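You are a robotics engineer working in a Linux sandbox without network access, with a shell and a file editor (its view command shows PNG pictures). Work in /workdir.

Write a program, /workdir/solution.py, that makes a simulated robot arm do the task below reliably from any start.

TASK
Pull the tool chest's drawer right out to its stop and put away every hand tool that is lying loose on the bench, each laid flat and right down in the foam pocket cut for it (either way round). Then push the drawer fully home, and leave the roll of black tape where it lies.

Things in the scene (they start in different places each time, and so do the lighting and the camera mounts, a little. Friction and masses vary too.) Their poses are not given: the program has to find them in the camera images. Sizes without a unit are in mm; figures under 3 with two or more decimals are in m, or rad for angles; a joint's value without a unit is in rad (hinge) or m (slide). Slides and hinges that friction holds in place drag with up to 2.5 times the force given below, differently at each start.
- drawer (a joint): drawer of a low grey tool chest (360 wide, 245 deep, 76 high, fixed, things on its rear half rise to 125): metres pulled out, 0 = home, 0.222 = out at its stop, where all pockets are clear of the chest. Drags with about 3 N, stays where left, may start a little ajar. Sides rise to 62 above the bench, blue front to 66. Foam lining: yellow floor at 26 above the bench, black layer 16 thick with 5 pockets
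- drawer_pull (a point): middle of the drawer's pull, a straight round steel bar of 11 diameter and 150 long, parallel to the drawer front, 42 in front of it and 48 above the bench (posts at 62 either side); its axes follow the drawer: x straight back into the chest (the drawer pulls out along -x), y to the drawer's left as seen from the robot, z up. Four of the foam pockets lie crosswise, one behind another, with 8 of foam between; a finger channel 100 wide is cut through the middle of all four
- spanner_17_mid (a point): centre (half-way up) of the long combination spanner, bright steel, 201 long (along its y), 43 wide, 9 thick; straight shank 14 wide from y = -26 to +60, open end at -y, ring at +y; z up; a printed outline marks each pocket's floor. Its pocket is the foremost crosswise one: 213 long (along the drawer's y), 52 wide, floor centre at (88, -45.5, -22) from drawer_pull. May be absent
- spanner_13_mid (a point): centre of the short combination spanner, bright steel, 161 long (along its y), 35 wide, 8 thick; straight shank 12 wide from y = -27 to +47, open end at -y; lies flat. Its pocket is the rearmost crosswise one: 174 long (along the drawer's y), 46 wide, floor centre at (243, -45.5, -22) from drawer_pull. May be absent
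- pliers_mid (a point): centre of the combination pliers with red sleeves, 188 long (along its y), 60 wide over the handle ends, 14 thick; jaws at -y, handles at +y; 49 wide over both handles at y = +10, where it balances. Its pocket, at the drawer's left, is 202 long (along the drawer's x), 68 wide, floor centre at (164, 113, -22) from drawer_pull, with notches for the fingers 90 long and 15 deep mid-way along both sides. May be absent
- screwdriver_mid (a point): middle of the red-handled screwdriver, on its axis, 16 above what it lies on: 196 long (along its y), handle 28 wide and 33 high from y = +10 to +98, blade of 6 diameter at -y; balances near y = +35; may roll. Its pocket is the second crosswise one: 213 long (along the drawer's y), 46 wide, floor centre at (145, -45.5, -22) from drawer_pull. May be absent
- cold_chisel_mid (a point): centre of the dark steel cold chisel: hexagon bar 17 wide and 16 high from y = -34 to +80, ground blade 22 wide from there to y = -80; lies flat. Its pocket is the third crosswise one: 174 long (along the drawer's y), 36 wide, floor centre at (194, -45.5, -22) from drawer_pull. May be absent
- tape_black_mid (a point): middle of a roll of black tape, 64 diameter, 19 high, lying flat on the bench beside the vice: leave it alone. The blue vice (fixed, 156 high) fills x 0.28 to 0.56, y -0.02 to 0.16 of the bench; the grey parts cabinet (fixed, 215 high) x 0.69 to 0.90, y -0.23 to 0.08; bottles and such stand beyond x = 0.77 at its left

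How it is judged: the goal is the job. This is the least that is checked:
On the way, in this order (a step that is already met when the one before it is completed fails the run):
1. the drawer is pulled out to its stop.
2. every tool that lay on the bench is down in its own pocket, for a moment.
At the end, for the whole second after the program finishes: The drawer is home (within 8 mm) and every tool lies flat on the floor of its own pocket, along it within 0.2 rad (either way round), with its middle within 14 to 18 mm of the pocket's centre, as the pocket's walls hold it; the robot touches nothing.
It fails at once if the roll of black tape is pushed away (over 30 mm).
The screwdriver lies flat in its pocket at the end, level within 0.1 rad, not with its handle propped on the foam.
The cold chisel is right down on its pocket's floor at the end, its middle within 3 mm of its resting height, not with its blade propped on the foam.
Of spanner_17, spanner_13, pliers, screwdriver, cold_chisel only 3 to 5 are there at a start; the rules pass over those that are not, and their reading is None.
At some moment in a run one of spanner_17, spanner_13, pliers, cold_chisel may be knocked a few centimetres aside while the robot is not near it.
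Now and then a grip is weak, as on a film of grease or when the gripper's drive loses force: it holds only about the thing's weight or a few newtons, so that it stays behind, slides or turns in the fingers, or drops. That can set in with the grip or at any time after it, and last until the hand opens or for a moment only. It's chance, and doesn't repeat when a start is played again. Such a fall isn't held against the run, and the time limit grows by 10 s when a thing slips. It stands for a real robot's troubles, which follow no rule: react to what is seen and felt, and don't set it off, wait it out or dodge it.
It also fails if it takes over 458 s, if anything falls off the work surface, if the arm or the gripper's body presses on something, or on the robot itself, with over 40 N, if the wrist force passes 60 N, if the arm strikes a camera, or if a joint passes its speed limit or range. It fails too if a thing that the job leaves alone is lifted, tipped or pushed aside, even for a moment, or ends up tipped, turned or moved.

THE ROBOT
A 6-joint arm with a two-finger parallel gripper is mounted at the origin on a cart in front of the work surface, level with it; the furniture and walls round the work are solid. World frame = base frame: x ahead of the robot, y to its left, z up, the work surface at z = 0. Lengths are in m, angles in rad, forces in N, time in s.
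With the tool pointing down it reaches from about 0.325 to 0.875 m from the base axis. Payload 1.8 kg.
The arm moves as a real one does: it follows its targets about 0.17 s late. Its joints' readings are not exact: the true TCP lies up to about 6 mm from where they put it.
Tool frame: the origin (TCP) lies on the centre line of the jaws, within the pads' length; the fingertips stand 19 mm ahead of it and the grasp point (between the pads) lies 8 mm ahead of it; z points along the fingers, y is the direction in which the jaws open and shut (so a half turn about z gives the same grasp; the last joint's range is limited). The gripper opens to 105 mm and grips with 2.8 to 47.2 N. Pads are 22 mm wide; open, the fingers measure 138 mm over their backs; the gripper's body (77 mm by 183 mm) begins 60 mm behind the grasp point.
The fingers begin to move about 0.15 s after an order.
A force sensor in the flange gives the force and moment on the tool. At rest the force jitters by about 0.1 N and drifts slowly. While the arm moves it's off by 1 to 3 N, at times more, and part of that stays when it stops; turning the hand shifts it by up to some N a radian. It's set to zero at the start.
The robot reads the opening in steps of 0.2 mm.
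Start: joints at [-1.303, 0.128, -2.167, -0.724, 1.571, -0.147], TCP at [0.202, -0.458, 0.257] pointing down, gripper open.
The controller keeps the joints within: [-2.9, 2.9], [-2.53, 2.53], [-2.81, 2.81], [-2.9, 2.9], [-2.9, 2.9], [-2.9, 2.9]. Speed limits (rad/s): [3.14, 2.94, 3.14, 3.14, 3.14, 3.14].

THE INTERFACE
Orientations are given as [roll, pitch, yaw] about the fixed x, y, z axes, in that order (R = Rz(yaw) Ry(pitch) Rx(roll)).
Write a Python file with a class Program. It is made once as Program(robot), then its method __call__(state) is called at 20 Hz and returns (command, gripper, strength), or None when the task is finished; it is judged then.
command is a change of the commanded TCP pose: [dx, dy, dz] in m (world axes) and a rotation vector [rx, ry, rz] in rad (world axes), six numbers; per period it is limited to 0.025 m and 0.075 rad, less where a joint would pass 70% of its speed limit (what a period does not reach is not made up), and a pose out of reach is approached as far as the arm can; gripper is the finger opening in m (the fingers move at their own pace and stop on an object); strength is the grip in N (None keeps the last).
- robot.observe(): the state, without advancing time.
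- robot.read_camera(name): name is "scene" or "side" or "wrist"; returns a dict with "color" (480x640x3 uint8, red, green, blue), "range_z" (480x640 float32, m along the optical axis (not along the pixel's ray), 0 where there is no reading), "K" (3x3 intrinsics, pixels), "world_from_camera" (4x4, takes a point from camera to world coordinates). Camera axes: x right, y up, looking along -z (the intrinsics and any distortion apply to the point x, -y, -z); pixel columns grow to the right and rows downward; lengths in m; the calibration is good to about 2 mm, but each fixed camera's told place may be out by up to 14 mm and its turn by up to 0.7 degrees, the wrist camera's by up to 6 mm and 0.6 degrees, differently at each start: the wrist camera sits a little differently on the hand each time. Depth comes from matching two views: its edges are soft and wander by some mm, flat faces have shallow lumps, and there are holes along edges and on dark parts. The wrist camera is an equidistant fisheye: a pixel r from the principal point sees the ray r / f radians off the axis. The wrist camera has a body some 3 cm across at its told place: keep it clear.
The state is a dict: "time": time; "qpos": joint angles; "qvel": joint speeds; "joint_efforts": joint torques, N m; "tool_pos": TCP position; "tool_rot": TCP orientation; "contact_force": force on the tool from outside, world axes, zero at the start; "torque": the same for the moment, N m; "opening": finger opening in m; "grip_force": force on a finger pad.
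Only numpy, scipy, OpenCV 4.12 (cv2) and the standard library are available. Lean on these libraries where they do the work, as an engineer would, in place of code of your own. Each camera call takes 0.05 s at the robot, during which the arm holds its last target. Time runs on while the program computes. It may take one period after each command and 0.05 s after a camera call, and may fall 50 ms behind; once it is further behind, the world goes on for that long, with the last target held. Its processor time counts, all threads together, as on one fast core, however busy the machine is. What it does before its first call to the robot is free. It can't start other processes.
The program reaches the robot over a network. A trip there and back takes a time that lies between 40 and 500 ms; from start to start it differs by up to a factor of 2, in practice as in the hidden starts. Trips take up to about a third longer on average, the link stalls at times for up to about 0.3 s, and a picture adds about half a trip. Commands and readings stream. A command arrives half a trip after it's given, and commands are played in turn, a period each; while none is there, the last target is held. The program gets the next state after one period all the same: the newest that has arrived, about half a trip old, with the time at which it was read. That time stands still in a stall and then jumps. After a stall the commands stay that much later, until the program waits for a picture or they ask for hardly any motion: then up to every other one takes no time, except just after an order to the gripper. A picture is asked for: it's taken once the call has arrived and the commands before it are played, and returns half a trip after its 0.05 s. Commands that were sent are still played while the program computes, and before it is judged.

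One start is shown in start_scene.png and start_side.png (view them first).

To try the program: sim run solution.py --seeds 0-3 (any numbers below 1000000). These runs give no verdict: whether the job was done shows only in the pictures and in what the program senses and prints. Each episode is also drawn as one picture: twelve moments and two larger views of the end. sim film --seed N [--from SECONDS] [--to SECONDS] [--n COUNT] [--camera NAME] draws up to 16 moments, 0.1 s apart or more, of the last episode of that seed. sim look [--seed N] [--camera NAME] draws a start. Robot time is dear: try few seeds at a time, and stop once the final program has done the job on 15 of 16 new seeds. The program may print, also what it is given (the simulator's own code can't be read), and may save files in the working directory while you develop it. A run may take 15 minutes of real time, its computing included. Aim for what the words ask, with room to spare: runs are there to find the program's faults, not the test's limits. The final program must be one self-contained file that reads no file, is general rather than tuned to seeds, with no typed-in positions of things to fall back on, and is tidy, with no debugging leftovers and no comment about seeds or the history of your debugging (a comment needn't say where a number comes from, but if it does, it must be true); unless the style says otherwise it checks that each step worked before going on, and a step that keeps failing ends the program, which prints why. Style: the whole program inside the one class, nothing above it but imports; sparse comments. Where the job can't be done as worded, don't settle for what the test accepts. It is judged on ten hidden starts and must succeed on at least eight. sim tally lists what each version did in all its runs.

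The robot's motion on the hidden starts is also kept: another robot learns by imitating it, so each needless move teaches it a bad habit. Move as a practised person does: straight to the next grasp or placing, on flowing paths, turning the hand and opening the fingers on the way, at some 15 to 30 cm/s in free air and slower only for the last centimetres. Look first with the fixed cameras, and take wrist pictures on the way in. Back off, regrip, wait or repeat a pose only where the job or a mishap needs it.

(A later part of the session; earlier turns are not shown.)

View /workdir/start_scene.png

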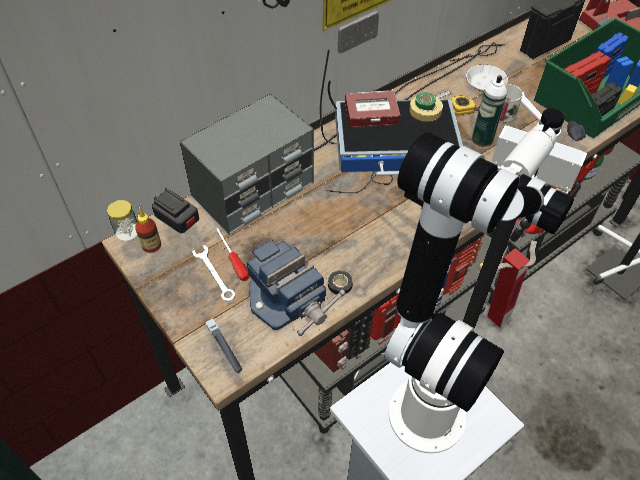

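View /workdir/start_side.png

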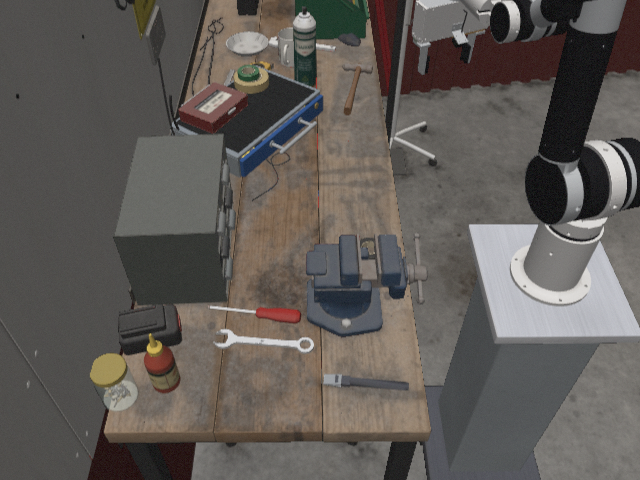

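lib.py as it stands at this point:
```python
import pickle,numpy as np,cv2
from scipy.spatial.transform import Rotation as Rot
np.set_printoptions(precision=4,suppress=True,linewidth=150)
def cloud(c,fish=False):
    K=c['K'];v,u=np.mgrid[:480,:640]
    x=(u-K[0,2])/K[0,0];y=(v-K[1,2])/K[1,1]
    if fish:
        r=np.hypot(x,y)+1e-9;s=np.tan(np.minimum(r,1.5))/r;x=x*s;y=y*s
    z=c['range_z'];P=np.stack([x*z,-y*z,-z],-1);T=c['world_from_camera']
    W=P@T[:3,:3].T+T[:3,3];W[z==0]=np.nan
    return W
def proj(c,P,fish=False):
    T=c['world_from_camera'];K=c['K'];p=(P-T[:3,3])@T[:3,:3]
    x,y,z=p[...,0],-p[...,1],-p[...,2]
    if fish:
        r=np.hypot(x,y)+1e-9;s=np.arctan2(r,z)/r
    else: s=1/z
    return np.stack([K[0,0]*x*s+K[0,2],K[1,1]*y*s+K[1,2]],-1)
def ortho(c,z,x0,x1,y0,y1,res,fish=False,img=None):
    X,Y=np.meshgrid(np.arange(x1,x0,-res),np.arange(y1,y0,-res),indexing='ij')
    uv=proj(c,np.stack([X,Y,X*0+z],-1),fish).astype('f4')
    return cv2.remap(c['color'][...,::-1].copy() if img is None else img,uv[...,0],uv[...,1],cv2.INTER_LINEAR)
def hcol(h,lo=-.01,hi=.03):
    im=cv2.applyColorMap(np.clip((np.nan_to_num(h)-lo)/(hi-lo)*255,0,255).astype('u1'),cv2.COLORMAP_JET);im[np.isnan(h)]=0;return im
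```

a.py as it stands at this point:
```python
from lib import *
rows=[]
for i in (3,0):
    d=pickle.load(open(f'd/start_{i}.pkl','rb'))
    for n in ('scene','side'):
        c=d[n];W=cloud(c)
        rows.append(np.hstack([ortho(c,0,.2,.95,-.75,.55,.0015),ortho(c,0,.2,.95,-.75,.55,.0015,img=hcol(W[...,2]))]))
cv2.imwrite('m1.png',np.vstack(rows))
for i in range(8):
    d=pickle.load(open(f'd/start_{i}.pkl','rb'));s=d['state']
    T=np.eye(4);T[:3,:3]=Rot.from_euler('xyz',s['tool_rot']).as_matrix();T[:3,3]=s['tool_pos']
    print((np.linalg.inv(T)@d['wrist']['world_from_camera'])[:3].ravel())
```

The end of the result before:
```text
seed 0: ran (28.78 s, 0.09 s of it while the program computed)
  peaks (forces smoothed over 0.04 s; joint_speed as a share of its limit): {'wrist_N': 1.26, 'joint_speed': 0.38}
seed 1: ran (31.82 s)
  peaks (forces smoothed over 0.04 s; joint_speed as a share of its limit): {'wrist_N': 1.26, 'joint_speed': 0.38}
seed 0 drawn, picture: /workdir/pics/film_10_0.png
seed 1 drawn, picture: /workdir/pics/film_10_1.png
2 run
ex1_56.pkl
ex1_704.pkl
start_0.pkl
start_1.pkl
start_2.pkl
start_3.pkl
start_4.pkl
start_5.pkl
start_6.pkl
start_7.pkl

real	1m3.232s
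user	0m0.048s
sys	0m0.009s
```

```bash
cd /workdir; cat > a.py <<'E'
from lib import *
log,pics=pickle.load(open('d/ex1_56.pkl','rb'))
ims=[]
for n,c,s,p,y in pics[3:]:
    T=np.eye(4);T[:3,:3]=Rot.from_euler('xyz',s['tool_rot']).as_matrix();T[:3,3]=s['tool_pos']
    print(n,round(s['time'],2),s['tool_pos']-p,s['tool_rot'],y,s['qpos'],(np.linalg.inv(T)@c['world_from_camera'])[:3,3],s['contact_force'])
for n,c,s,p,y in pics[4:19:2]+pics[19:20]:
    ims.append(c['color'][...,::-1])
cv2.imwrite('m1.png',np.vstack([np.hstack(ims[i:i+3]) for i in (0,3,6)]))
ims=[hcol(cloud(c,True)[...,2],-.01,.07) for n,c,s,p,y in pics[4:19:2]+pics[19:20]]
cv2.imwrite('m2.png',np.vstack([np.hstack(ims[i:i+3]) for i in (0,3,6)]))
for s,p,y in log[:75:2]: print(round(s['time'],3),p,s['tool_pos']-p,s['contact_force'])
E
python3 a.py
```

View /workdir/m1.png

View /workdir/m2.png

View /workdir/pics/film_10_0.png

```text
wrist 5.21 [ 0.0002 -0.0007  0.0013] [3.1401 0.0002 0.9582] 0.96 [-0.7221  0.5886 -1.8561 -0.8754  1.5708 -1.6802] [ 0.0663 -0.0002 -0.1351] [ -9.0186 -10.5362  -0.0815]
wrist 6.15 [ 0.0002 -0.0005  0.0012] [3.1412 0.     0.96  ] 0.96 [-0.7218  0.5886 -1.8555 -0.8738  1.5708 -1.6818] [ 0.0679 -0.     -0.1341] [ -8.7193 -10.627   -0.0488]
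wrist 7.11 [ 0.0005 -0.0008  0.0006] [-3.1378 -0.0004  0.96  ] 0.96 [-0.7218  0.6967 -1.8745 -0.9966  1.5708 -1.6819] [ 0.0677  0.0015 -0.1481] [-9.1239 -9.7687 -0.2824]
wrist 8.06 [ 0.0001 -0.0004  0.0004] [-3.1408 -0.0001  0.96  ] 0.96 [-0.7218  0.6969 -1.8787 -1.0041  1.5708 -1.6818] [ 0.0679  0.     -0.1342] [ -8.2812 -10.1662  -0.1608]
wrist 10.18 [-0.0024 -0.0002 -0.0027] [-3.1404  0.0031  0.0076] 0.0 [-0.3409  0.3602 -2.01   -0.7961  1.5708 -0.3485] [ 0.0675  0.0052 -0.1326] [-7.8544 -3.0207 -0.5299]
wrist 11.13 [ 0.0001 -0.0007  0.0009] [ 3.1416 -0.0001 -0.0004] 0.0 [-0.3402  0.358  -2.0005 -0.7878  1.5708 -0.3398] [ 0.0679 -0.     -0.1341] [-7.7424 -3.5087 -0.3024]
wrist 12.96 [ 0.     -0.0011  0.0016] [-3.1414 -0.0029  0.0011] 0.0 [ 0.0459  0.3481 -2.0157 -0.7961  1.5708  0.0448] [ 0.0663  0.0087 -0.1366] [-7.6454 -3.429   0.2614]
wrist 13.93 [ 0.0001 -0.0004  0.0009] [-3.1416 -0.      0.0002] 0.0 [ 0.0472  0.35   -2.0134 -0.7926  1.5708  0.047 ] [ 0.068   0.0005 -0.1341] [-8.0067 -3.5311  0.4198]
wrist 15.28 [0.0036 0.0032 0.0024] [ 3.1415 -0.0045  0.0057] 0.0 [-0.0235 -0.0122 -2.39   -0.8115  1.5708 -0.0292] [ 0.0799 -0.0046 -0.1323] [-7.7559 -3.2588 -0.114 ]
wrist 16.23 [ 0.0002 -0.0005  0.0009] [ 3.1416 -0.0002 -0.0001] 0.0 [-0.0325 -0.0185 -2.3989 -0.8097  1.5708 -0.0324] [ 0.0679 -0.     -0.1341] [-7.5448 -2.6631 -0.1988]
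wrist 18.34 [-0.0009 -0.0023 -0.0005] [ 3.1411  0.0017 -0.0005] 0.0 [ 0.2791  0.5102 -1.7466 -0.6843  1.5708  0.2796] [ 0.0626  0.0065 -0.1338] [-7.8302 -3.6166 -0.1078]
wrist 19.28 [ 0.0002 -0.0005  0.0011] [-3.1415 -0.0003 -0.    ] 0.0 [ 0.2813  0.5109 -1.7408 -0.6813  1.5708  0.2813] [ 0.0678  0.     -0.1344] [-8.2969 -3.3487 -0.0804]
wrist 20.48 [ 0.001  -0.0003  0.0016] [ 3.1404  0.0041 -0.    ] 0.0 [ 0.2813  0.742  -1.8132 -0.9802  1.5708  0.2813] [ 0.069  -0.0003 -0.1501] [-7.8122 -3.1239 -0.5372]
wrist 21.47 [ 0.0002 -0.0005  0.0011] [-3.1415 -0.0002 -0.    ] 0.0 [ 0.2813  0.7428 -1.8195 -0.9918  1.5708  0.2813] [ 0.0679 -0.     -0.1341] [-7.9658 -3.0335 -0.0027]
wrist 23.27 [ 0.001  -0.0005  0.0002] [3.1411 0.0011 0.0007] 0.0 [ 0.4775  0.4721 -2.4039 -1.3041  1.5708  0.4768] [ 0.077   0.0012 -0.1321] [-8.014  -2.6712 -0.2314]
wrist 24.23 [ 0.0003 -0.0007  0.0009] [ 3.1416 -0.     -0.0005] 0.0 [ 0.478   0.4698 -2.4066 -1.3056  1.5708  0.4785] [ 0.0679 -0.     -0.1341] [-7.5597 -2.9339  0.3005]
wrist 26.19 [-0.0002 -0.      0.0009] [-3.1416 -0.      0.0012] 0.0 [ 0.4796  0.4698 -2.4066 -1.3056  1.5708  0.4785] [ 0.0679 -0.     -0.1341] [-8.1601 -2.8358 -0.2789]
side 26.62 [-0.0002 -0.      0.0009] [3.1416 0.     0.0012] 0.0 [ 0.4797  0.4698 -2.4066 -1.3056  1.5708  0.4785] [ 0.146  -0.5712 -0.8816] [-7.5791 -3.4695  0.0789]
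scene 27.26 [-0.0002 -0.      0.0009] [-3.1416 -0.      0.0012] 0.0 [ 0.4797  0.4698 -2.4066 -1.3056  1.5708  0.4785] [-0.6902 -0.2742 -1.2676] [-7.8872 -2.8836 -0.2402]
0.0 [ 0.2016 -0.457   0.2565] [-0.0002 -0.0001  0.0001] [0. 0. 0.]
1.283 [ 0.203  -0.4566  0.2561] [-0.0017 -0.0005  0.0005] [ 0.2255 -0.1179 -0.0238]
1.392 [ 0.2059 -0.4557  0.2552] [-0.0045 -0.0014  0.0013] [-0.4159 -0.1237  0.0068]
1.492 [ 0.21   -0.4544  0.254 ] [-0.0087 -0.0026  0.0026] [-0.0169 -0.1107 -0.1427]
1.592 [ 0.2154 -0.4528  0.2523] [-0.0141 -0.0043  0.0042] [ 0.0979 -0.0977  0.1027]
1.692 [ 0.2219 -0.4508  0.2504] [-0.0206 -0.0063  0.0062] [-0.0789  0.0643 -0.3441]
1.792 [ 0.2295 -0.4485  0.2481] [-0.0275 -0.0083  0.0085] [-0.6532  0.3314 -0.3467]
1.883 [ 0.238  -0.4459  0.2455] [-0.0329 -0.01    0.0113] [-0.2672  0.0052 -0.0397]
1.992 [ 0.2474 -0.4431  0.2426] [-0.0367 -0.0117  0.013 ] [-0.6941  0.5548 -0.0127]
2.092 [ 0.2576 -0.44    0.2395] [-0.0406 -0.0131  0.0139] [-1.1133  0.0947 -0.3719]
2.192 [ 0.2685 -0.4366  0.2362] [-0.0444 -0.0143  0.0147] [-2.0022  0.0559 -0.2639]
2.292 [ 0.28   -0.4331  0.2328] [-0.0481 -0.0153  0.0157] [-1.8043  0.783   0.0612]
2.392 [ 0.2921 -0.4295  0.2291] [-0.0516 -0.0161  0.0165] [-2.4506 -0.2559 -0.6879]
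2.492 [ 0.3046 -0.4256  0.2253] [-0.0549 -0.0174  0.0178] [-3.4163 -0.1969 -0.5937]
2.592 [ 0.3174 -0.4217  0.2214] [-0.0577 -0.0184  0.0188] [-3.8759 -0.0246 -0.1109]
2.692 [ 0.3306 -0.4177  0.2174] [-0.06   -0.0191  0.0195] [-4.2239 -0.1175 -0.2699]
2.783 [ 0.3439 -0.4137  0.2134] [-0.0627 -0.0199  0.0203] [-3.2609 -0.1634 -1.406 ]
2.892 [ 0.3573 -0.4096  0.2093] [-0.0631 -0.02    0.0204] [-4.9782 -1.5245  0.3867]
2.992 [ 0.3708 -0.4055  0.2052] [-0.064  -0.0203  0.0207] [-5.7891 -1.7581 -0.0552]
3.092 [ 0.3842 -0.4014  0.2012] [-0.0646 -0.0205  0.0209] [-6.0059  0.1366  0.2988]
3.183 [ 0.3974 -0.3974  0.1972] [-0.0658 -0.0209  0.0212] [-6.7426 -2.036  -0.519 ]
3.292 [ 0.4104 -0.3934  0.1932] [-0.0643 -0.0204  0.0208] [-7.0945 -2.1495 -0.3708]
3.392 [ 0.4231 -0.3895  0.1894] [-0.0636 -0.0202  0.0205] [-8.1065 -2.8112  0.3395]
3.492 [ 0.4354 -0.3858  0.1857] [-0.0625 -0.0198  0.0202] [-7.9734 -2.437  -0.4738]
3.592 [ 0.4472 -0.3822  0.1821] [-0.0609 -0.0194  0.0197] [-8.6468 -3.1801 -0.168 ]
3.692 [ 0.4584 -0.3788  0.1787] [-0.0589 -0.0187  0.019 ] [-8.7657 -4.803  -0.029 ]
3.792 [ 0.4689 -0.3756  0.1755] [-0.0566 -0.018   0.0183] [-8.8449 -5.4272  0.2249]
3.892 [ 0.4787 -0.3726  0.1725] [-0.0537 -0.0171  0.0174] [-8.7939 -5.3397 -0.7208]
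3.983 [ 0.4877 -0.3698  0.1698] [-0.0515 -0.0164  0.0167] [-9.7678 -5.8823  0.5937]
4.083 [ 0.4958 -0.3674  0.1673] [-0.0478 -0.0152  0.0155] [-9.097  -7.5045  0.0499]
4.175 [ 0.5028 -0.3652  0.1652] [-0.0446 -0.0142  0.0145] [-9.4149 -7.8376  0.1197]
4.292 [ 0.5088 -0.3634  0.1634] [-0.0383 -0.0123  0.0127] [-9.7414 -7.6214 -0.1137]
4.392 [ 0.5136 -0.362   0.162 ] [-0.0333 -0.0109  0.0113] [-9.8099 -7.8096 -0.1814]
4.492 [ 0.5171 -0.3609  0.1609] [-0.0278 -0.0094  0.01  ] [-9.2474 -8.1856 -0.4694]
4.592 [ 0.5193 -0.3602  0.1602] [-0.0218 -0.0078  0.0085] [-8.775  -9.0564 -0.6212]
4.692 [ 0.52 -0.36  0.16] [-0.0155 -0.0061  0.0069] [ -9.4523 -10.0287   0.2221]
5.25 [ 0.52 -0.36  0.16] [ 0.0002 -0.0007  0.0013] [ -9.2862 -10.9722   0.1285]
5.358 [ 0.52 -0.36  0.16] [ 0.0002 -0.0007  0.0013] [ -9.1058 -10.3485   0.52  ]
```

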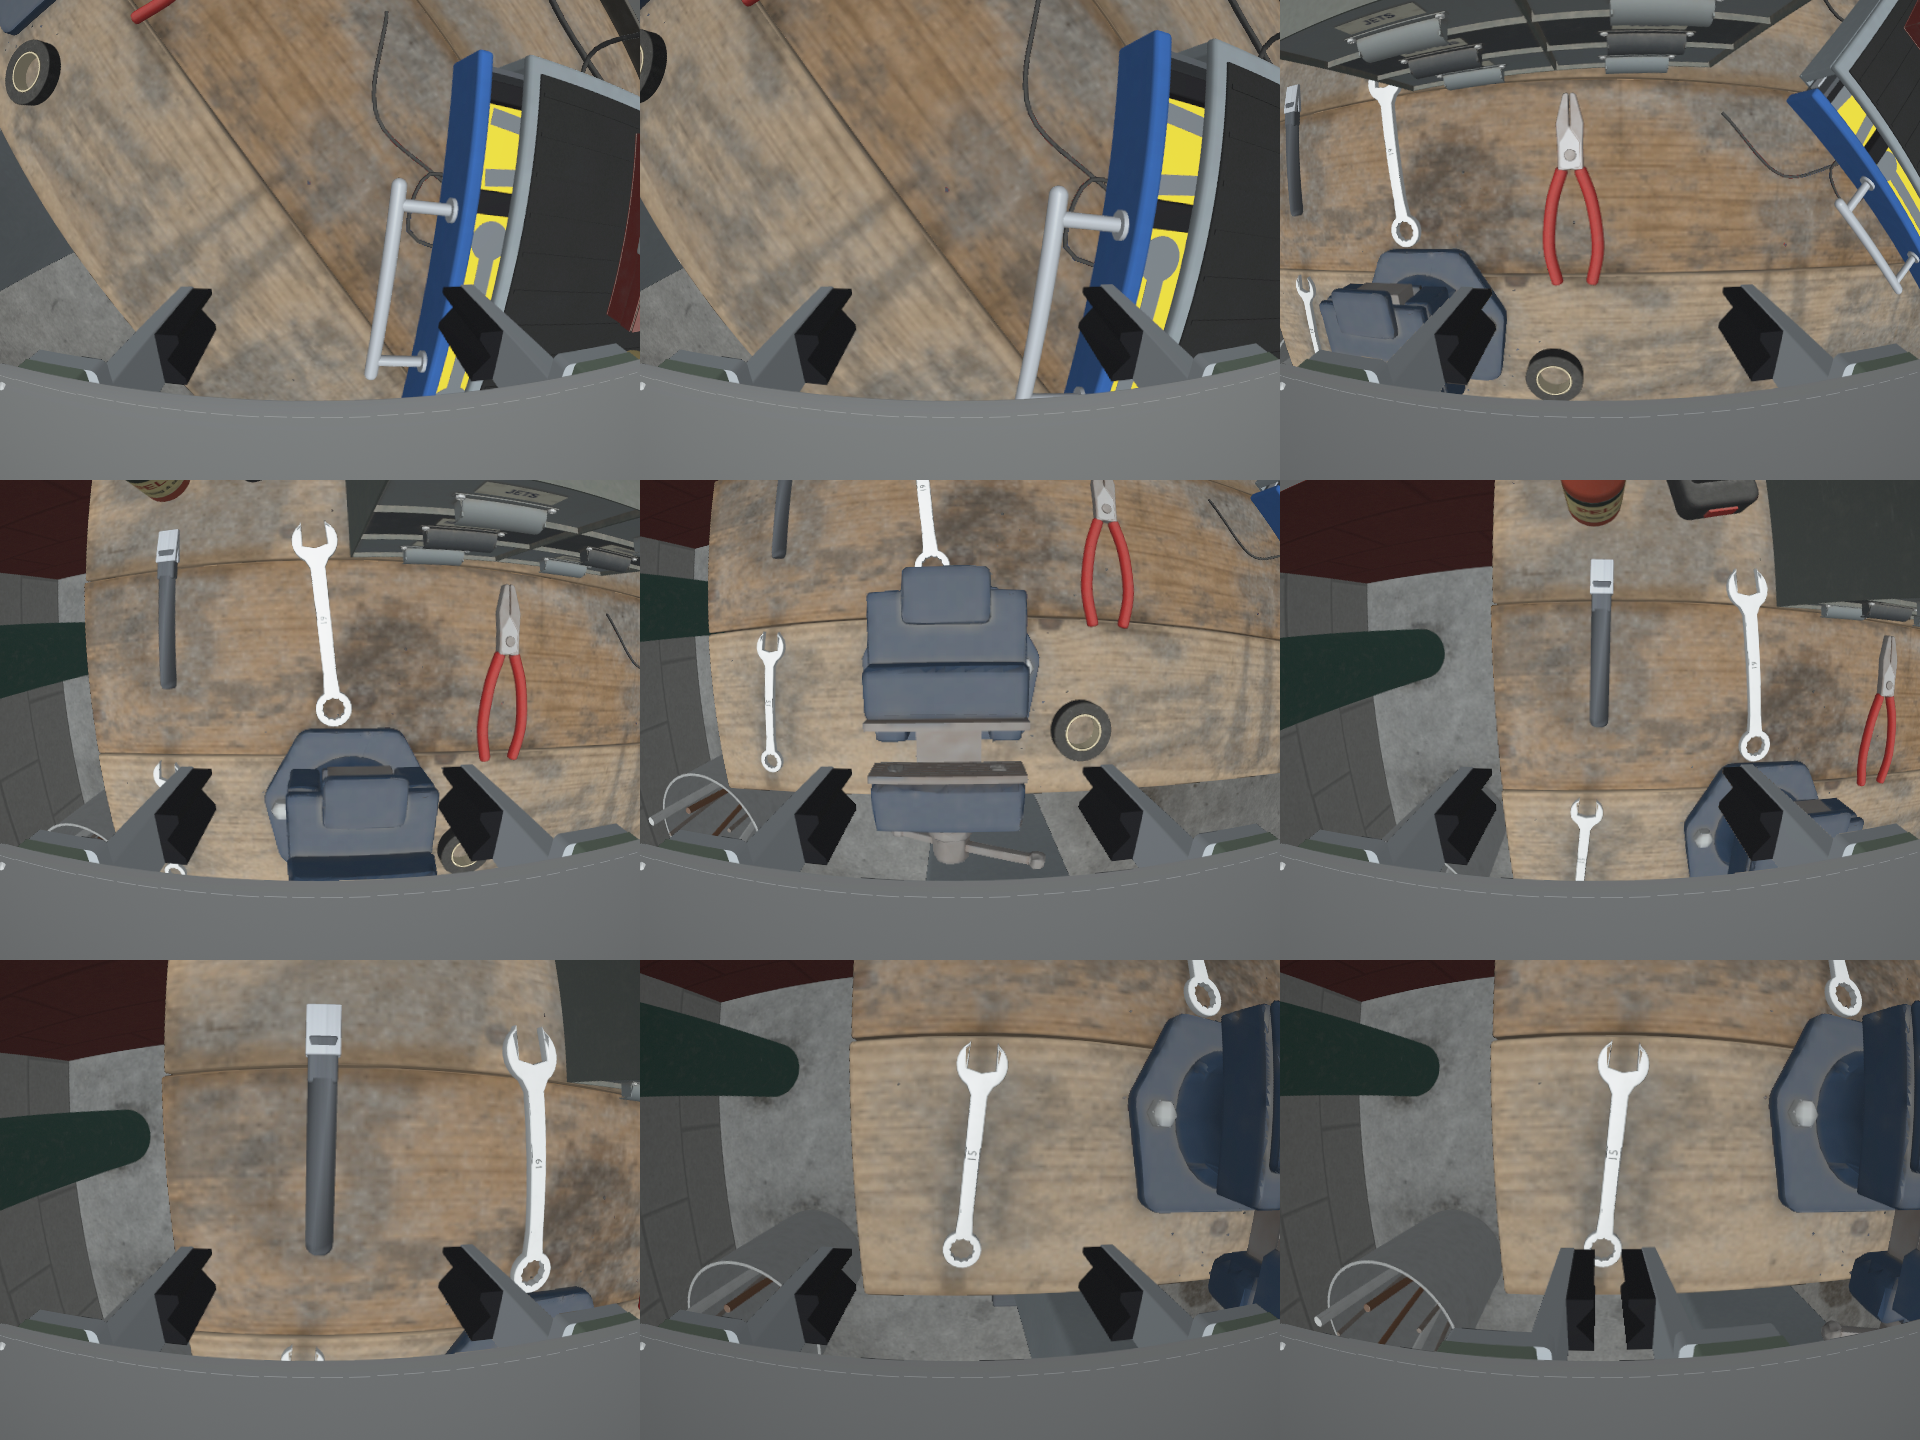

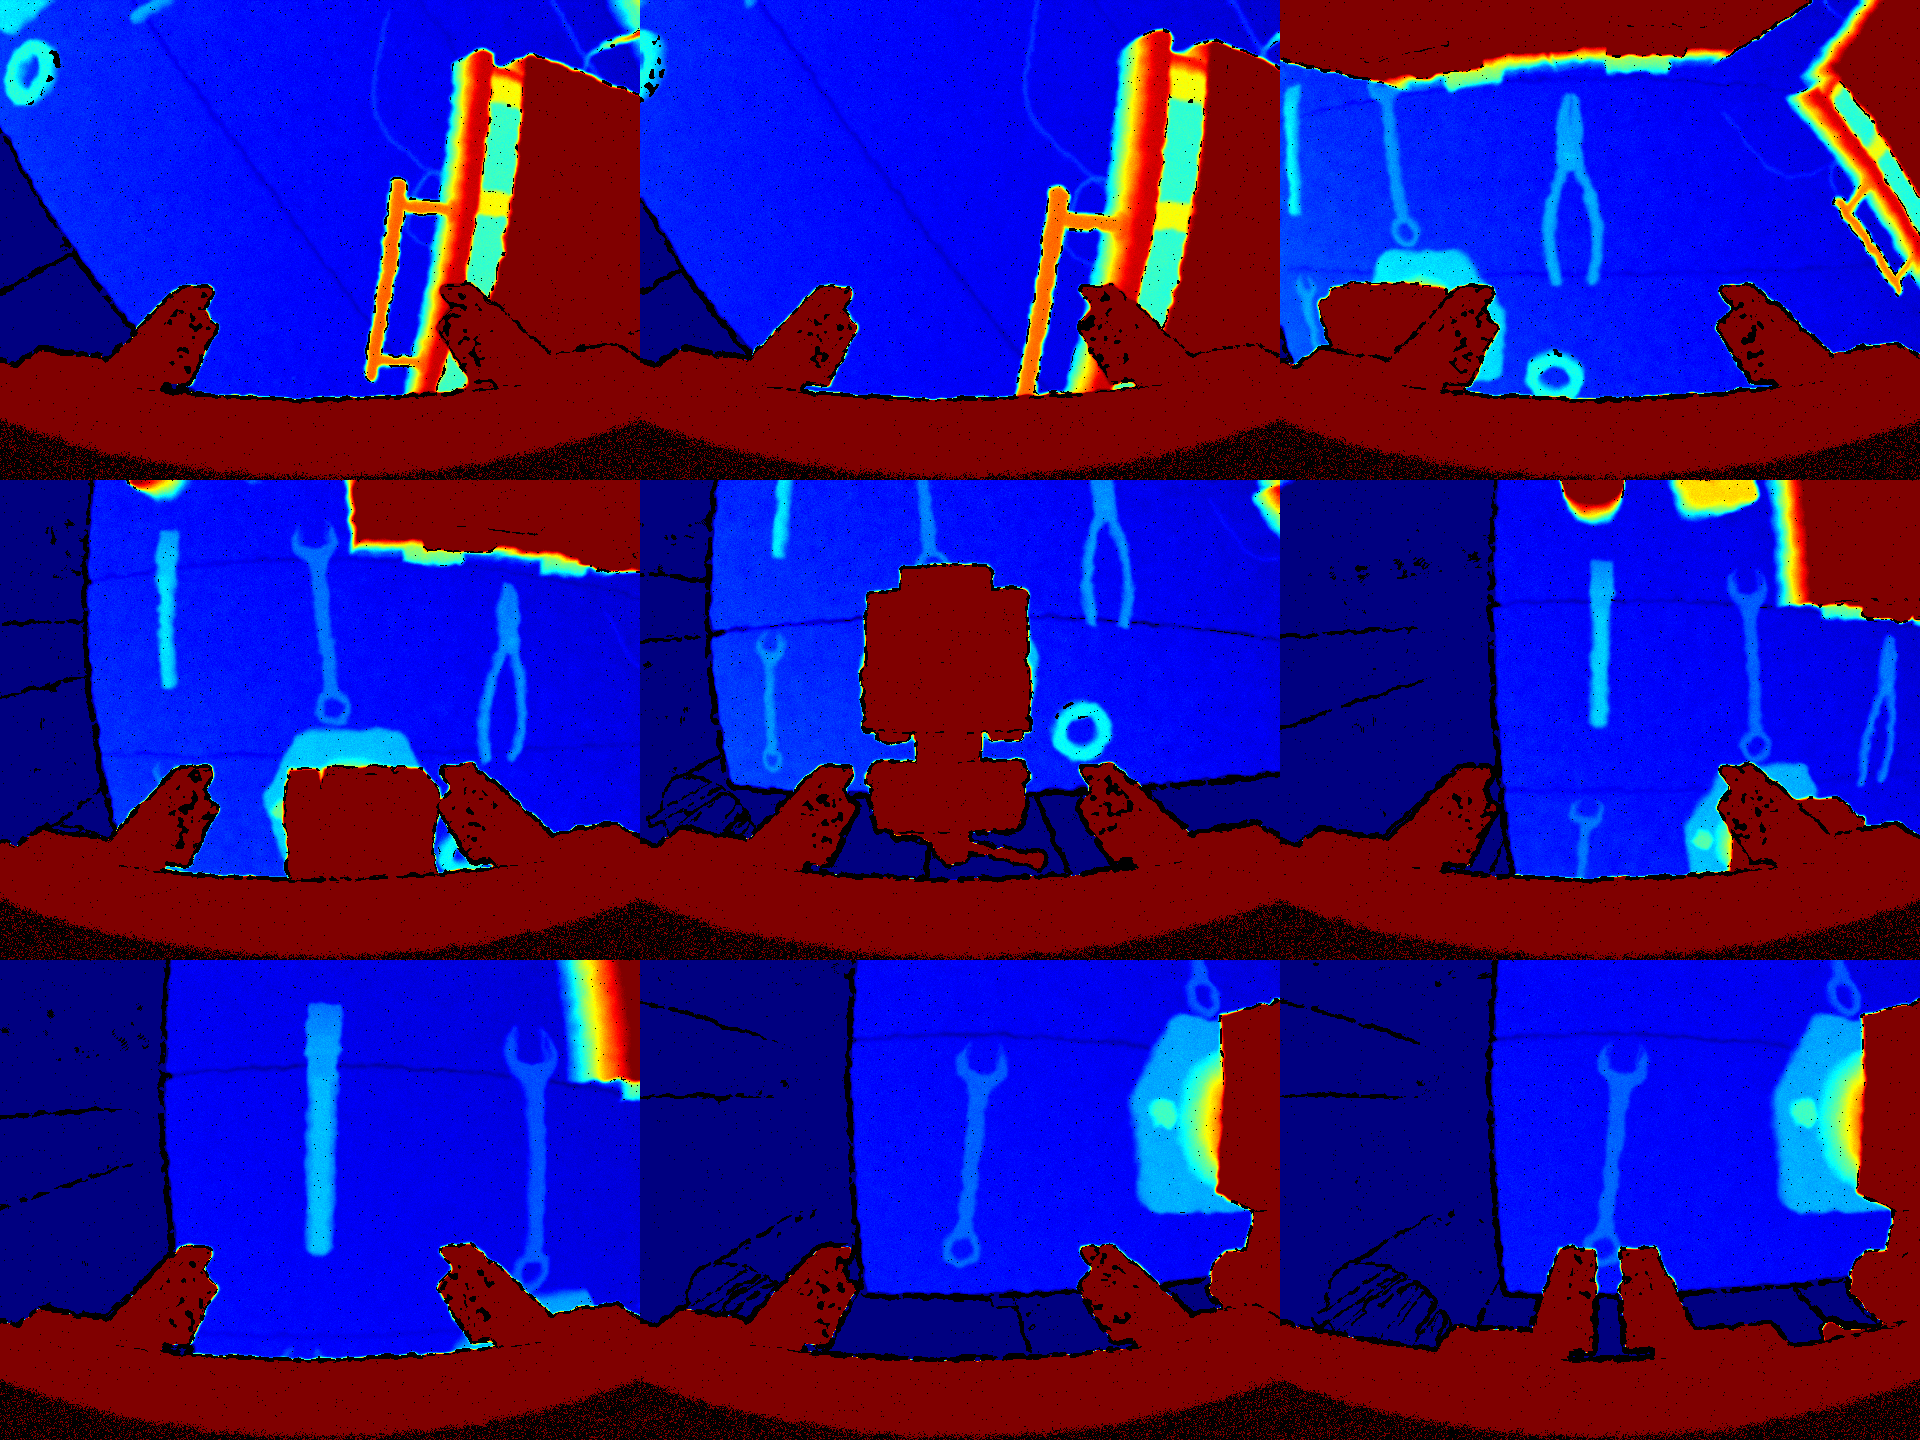

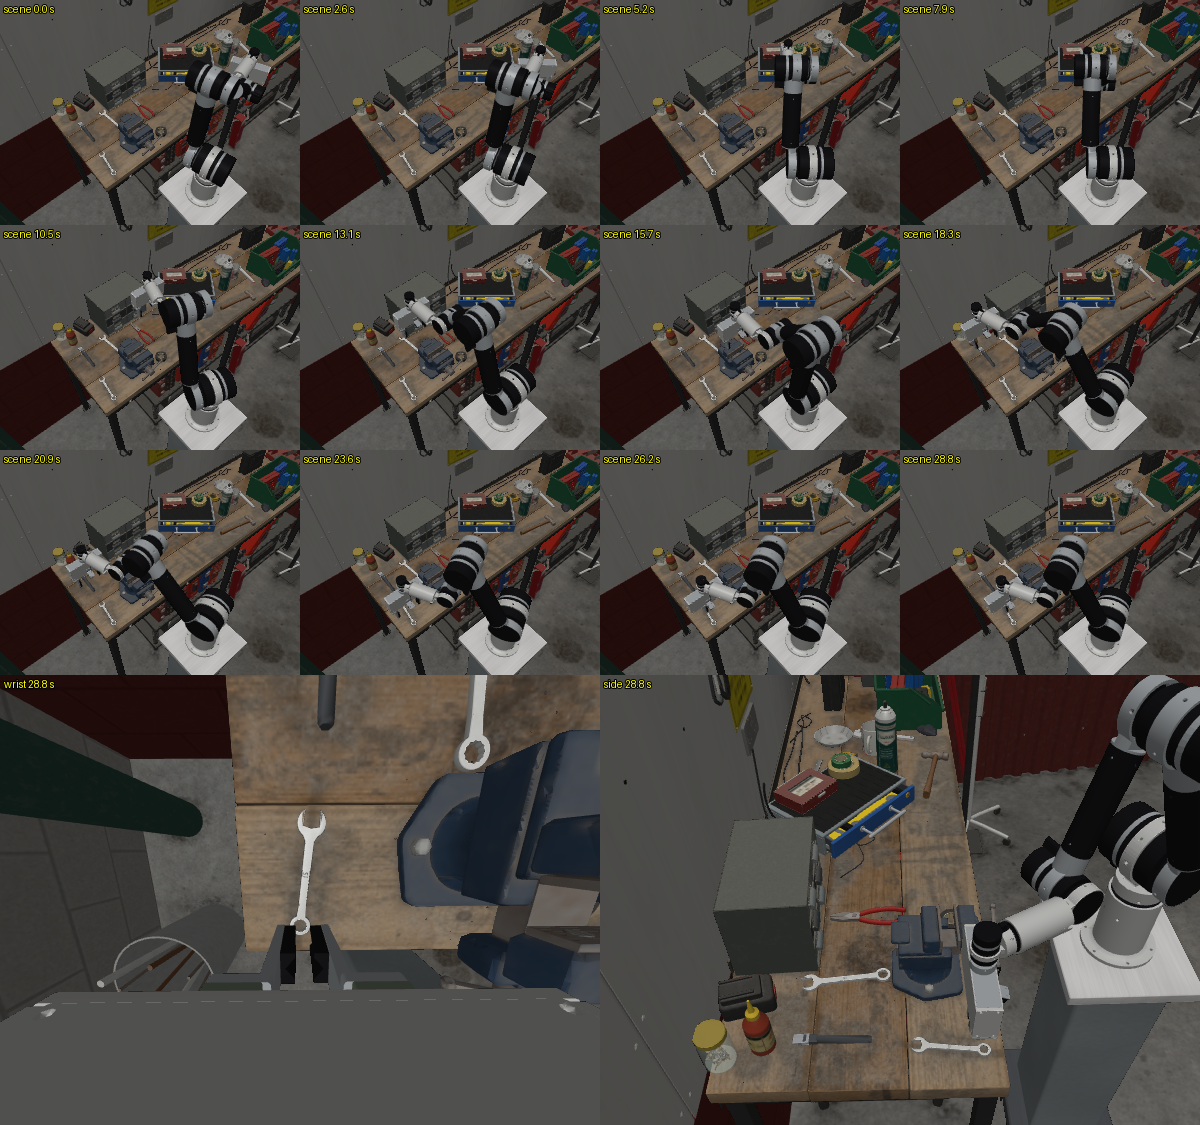

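```bash
cd /workdir; cat > a.py <<'E'
from lib import *
def TT(s):
    T=np.eye(4);T[:3,:3]=Rot.from_euler('xyz',s['tool_rot']).as_matrix();T[:3,3]=s['tool_pos'];return T
def scat(P,a,b,lo,hi,res,col=None):
    im=np.zeros((int((hi[1]-lo[1])/res),int((hi[0]-lo[0])/res),3),'u1')+40
    u=((P[:,a]-lo[0])/res).astype(int);v=im.shape[0]-1-((P[:,b]-lo[1])/res).astype(int)
    g=.01 if res<.0005 else .05
    for x in np.arange(np.ceil(lo[0]/g)*g,hi[0],g): k=min(int((x-lo[0])/res),im.shape[1]-1);im[:,k]=(90,60,40);cv2.putText(im,'%d'%round(x*1000),(k,10),0,.3,(0,255,255))
    for x in np.arange(np.ceil(lo[1]/g)*g,hi[1],g): k=max(im.shape[0]-1-int((x-lo[1])/res),0);im[k]=(90,60,40);cv2.putText(im,'%d'%round(x*1000),(0,k),0,.3,(0,255,255))
    m=(u>=0)&(v>=0)&(u<im.shape[1])&(v<im.shape[0]);im[v[m],u[m]]=255 if col is None else col[m];return im
if __name__=='__main__':
  log,pics=pickle.load(open('d/ex1_56.pkl','rb'))
  rows=[]
  for k in (18,19):
    n,c,s,p,y=pics[k];W=cloud(c,True).reshape(-1,3);col=c['color'][...,::-1].reshape(-1,3);m=np.isfinite(W[:,0]);T=TT(s);P=(W[m]-T[:3,3])@T[:3,:3];col=(col[m]*.6+100).astype('u1')
    mm=P[:,2]<.03;P=P[mm];col=col[mm];mm=P[:,2]>-.045
    rows.append(np.hstack([scat(P,1,2,(-.11,-.1),(.11,.03),.00025,col),scat(P,0,2,(-.04,-.1),(.06,.03),.00025,col),scat(P[mm],1,0,(-.08,-.065),(.08,.065),.00025,col[mm])[:520]]))
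  a=cv2.resize(np.hstack([pics[18][1]['color'][270:410,110:240,::-1],pics[19][1]['color'][270:410,260:390,::-1],pics[18][1]['color'][270:410,420:550,::-1]]),None,fx=4.9,fy=4.9,interpolation=cv2.INTER_CUBIC)
  a=(255*(a/255)**.6).astype('u1');a=cv2.resize(a,(rows[0].shape[1],a.shape[0]))
  cv2.imwrite('m1.png',np.vstack(rows+[a]))
  W=np.vstack([cloud(c,n=='wrist').reshape(-1,3) for n,c,s,p,y in pics[20:]]);W=W[np.isfinite(W[:,0])];W=W[(W[:,1]>.12)&(W[:,1]<.5)]
  A=[]
  for n,c,s,p,y in pics[4:19:2]:
    V=cloud(c,True);A.append(V[(c['range_z']>.175)|(np.mgrid[:480,:640][0]<275)])
  A=np.vstack(A);A=A[np.isfinite(A[:,0])];A=A[np.argsort(A[:,2])];A=A[A[:,2]>-.01]
  B=A[(A[:,1]>-.2)&(A[:,1]<.2)]
  cv2.imwrite('m2.png',np.vstack([np.hstack([scat(W,0,2,(-.1,-.05),(.7,.6),.001),scat(B,0,2,(.2,-.05),(1.,.6),.001)]),np.hstack([scat(A,0,1,(.2,-.55),(1.,.45),.001,hcol(A[:,2][None],0,.2)[0]),scat(A[A[:,0]<.6],1,2,(-.4,-.05),(.4,.95),.001)])]))
  print(pics[20][2]['tool_pos'])
E
python3 a.py
```

View /workdir/m1.png

View /workdir/m2.png

```text
Traceback (most recent call last):
  File "/workdir/a.py", line 27, in <module>
    cv2.imwrite('m2.png',np.vstack([np.hstack([scat(W,0,2,(-.1,-.05),(.7,.6),.001),scat(B,0,2,(.2,-.05),(1.,.6),.001)]),np.hstack([scat(A,0,1,(.2,-.55),(1.,.45),.001,hcol(A[:,2][None],0,.2)[0]),scat(A[A[:,0]<.6],1,2,(-.4,-.05),(.4,.95),.001)])]))
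                         ~~~~~~~~~^^^^^^^^^^^^^^^^^^^^^^^^^^^^^^^^^^^^^^^^^^^^^^^^^^^^^^^^^^^^^^^^^^^^^^^^^^^^^^^^^^^^^^^^^^^^^^^^^^^^^^^^^^^^^^^^^^^^^^^^^^^^^^^^^^^^^^^^^^^^^^^^^^^^^^^^^^^^^^^^^^^^^^^^^^^^^^^^^^^^^^^^^^^^^^^^^^^^^^^^^^^^^^^^^^^
ValueError: all the input array dimensions except for the concatenation axis must match exactly, but along dimension 1, the array at index 0 has size 1599 and the array at index 1 has size 1600
```

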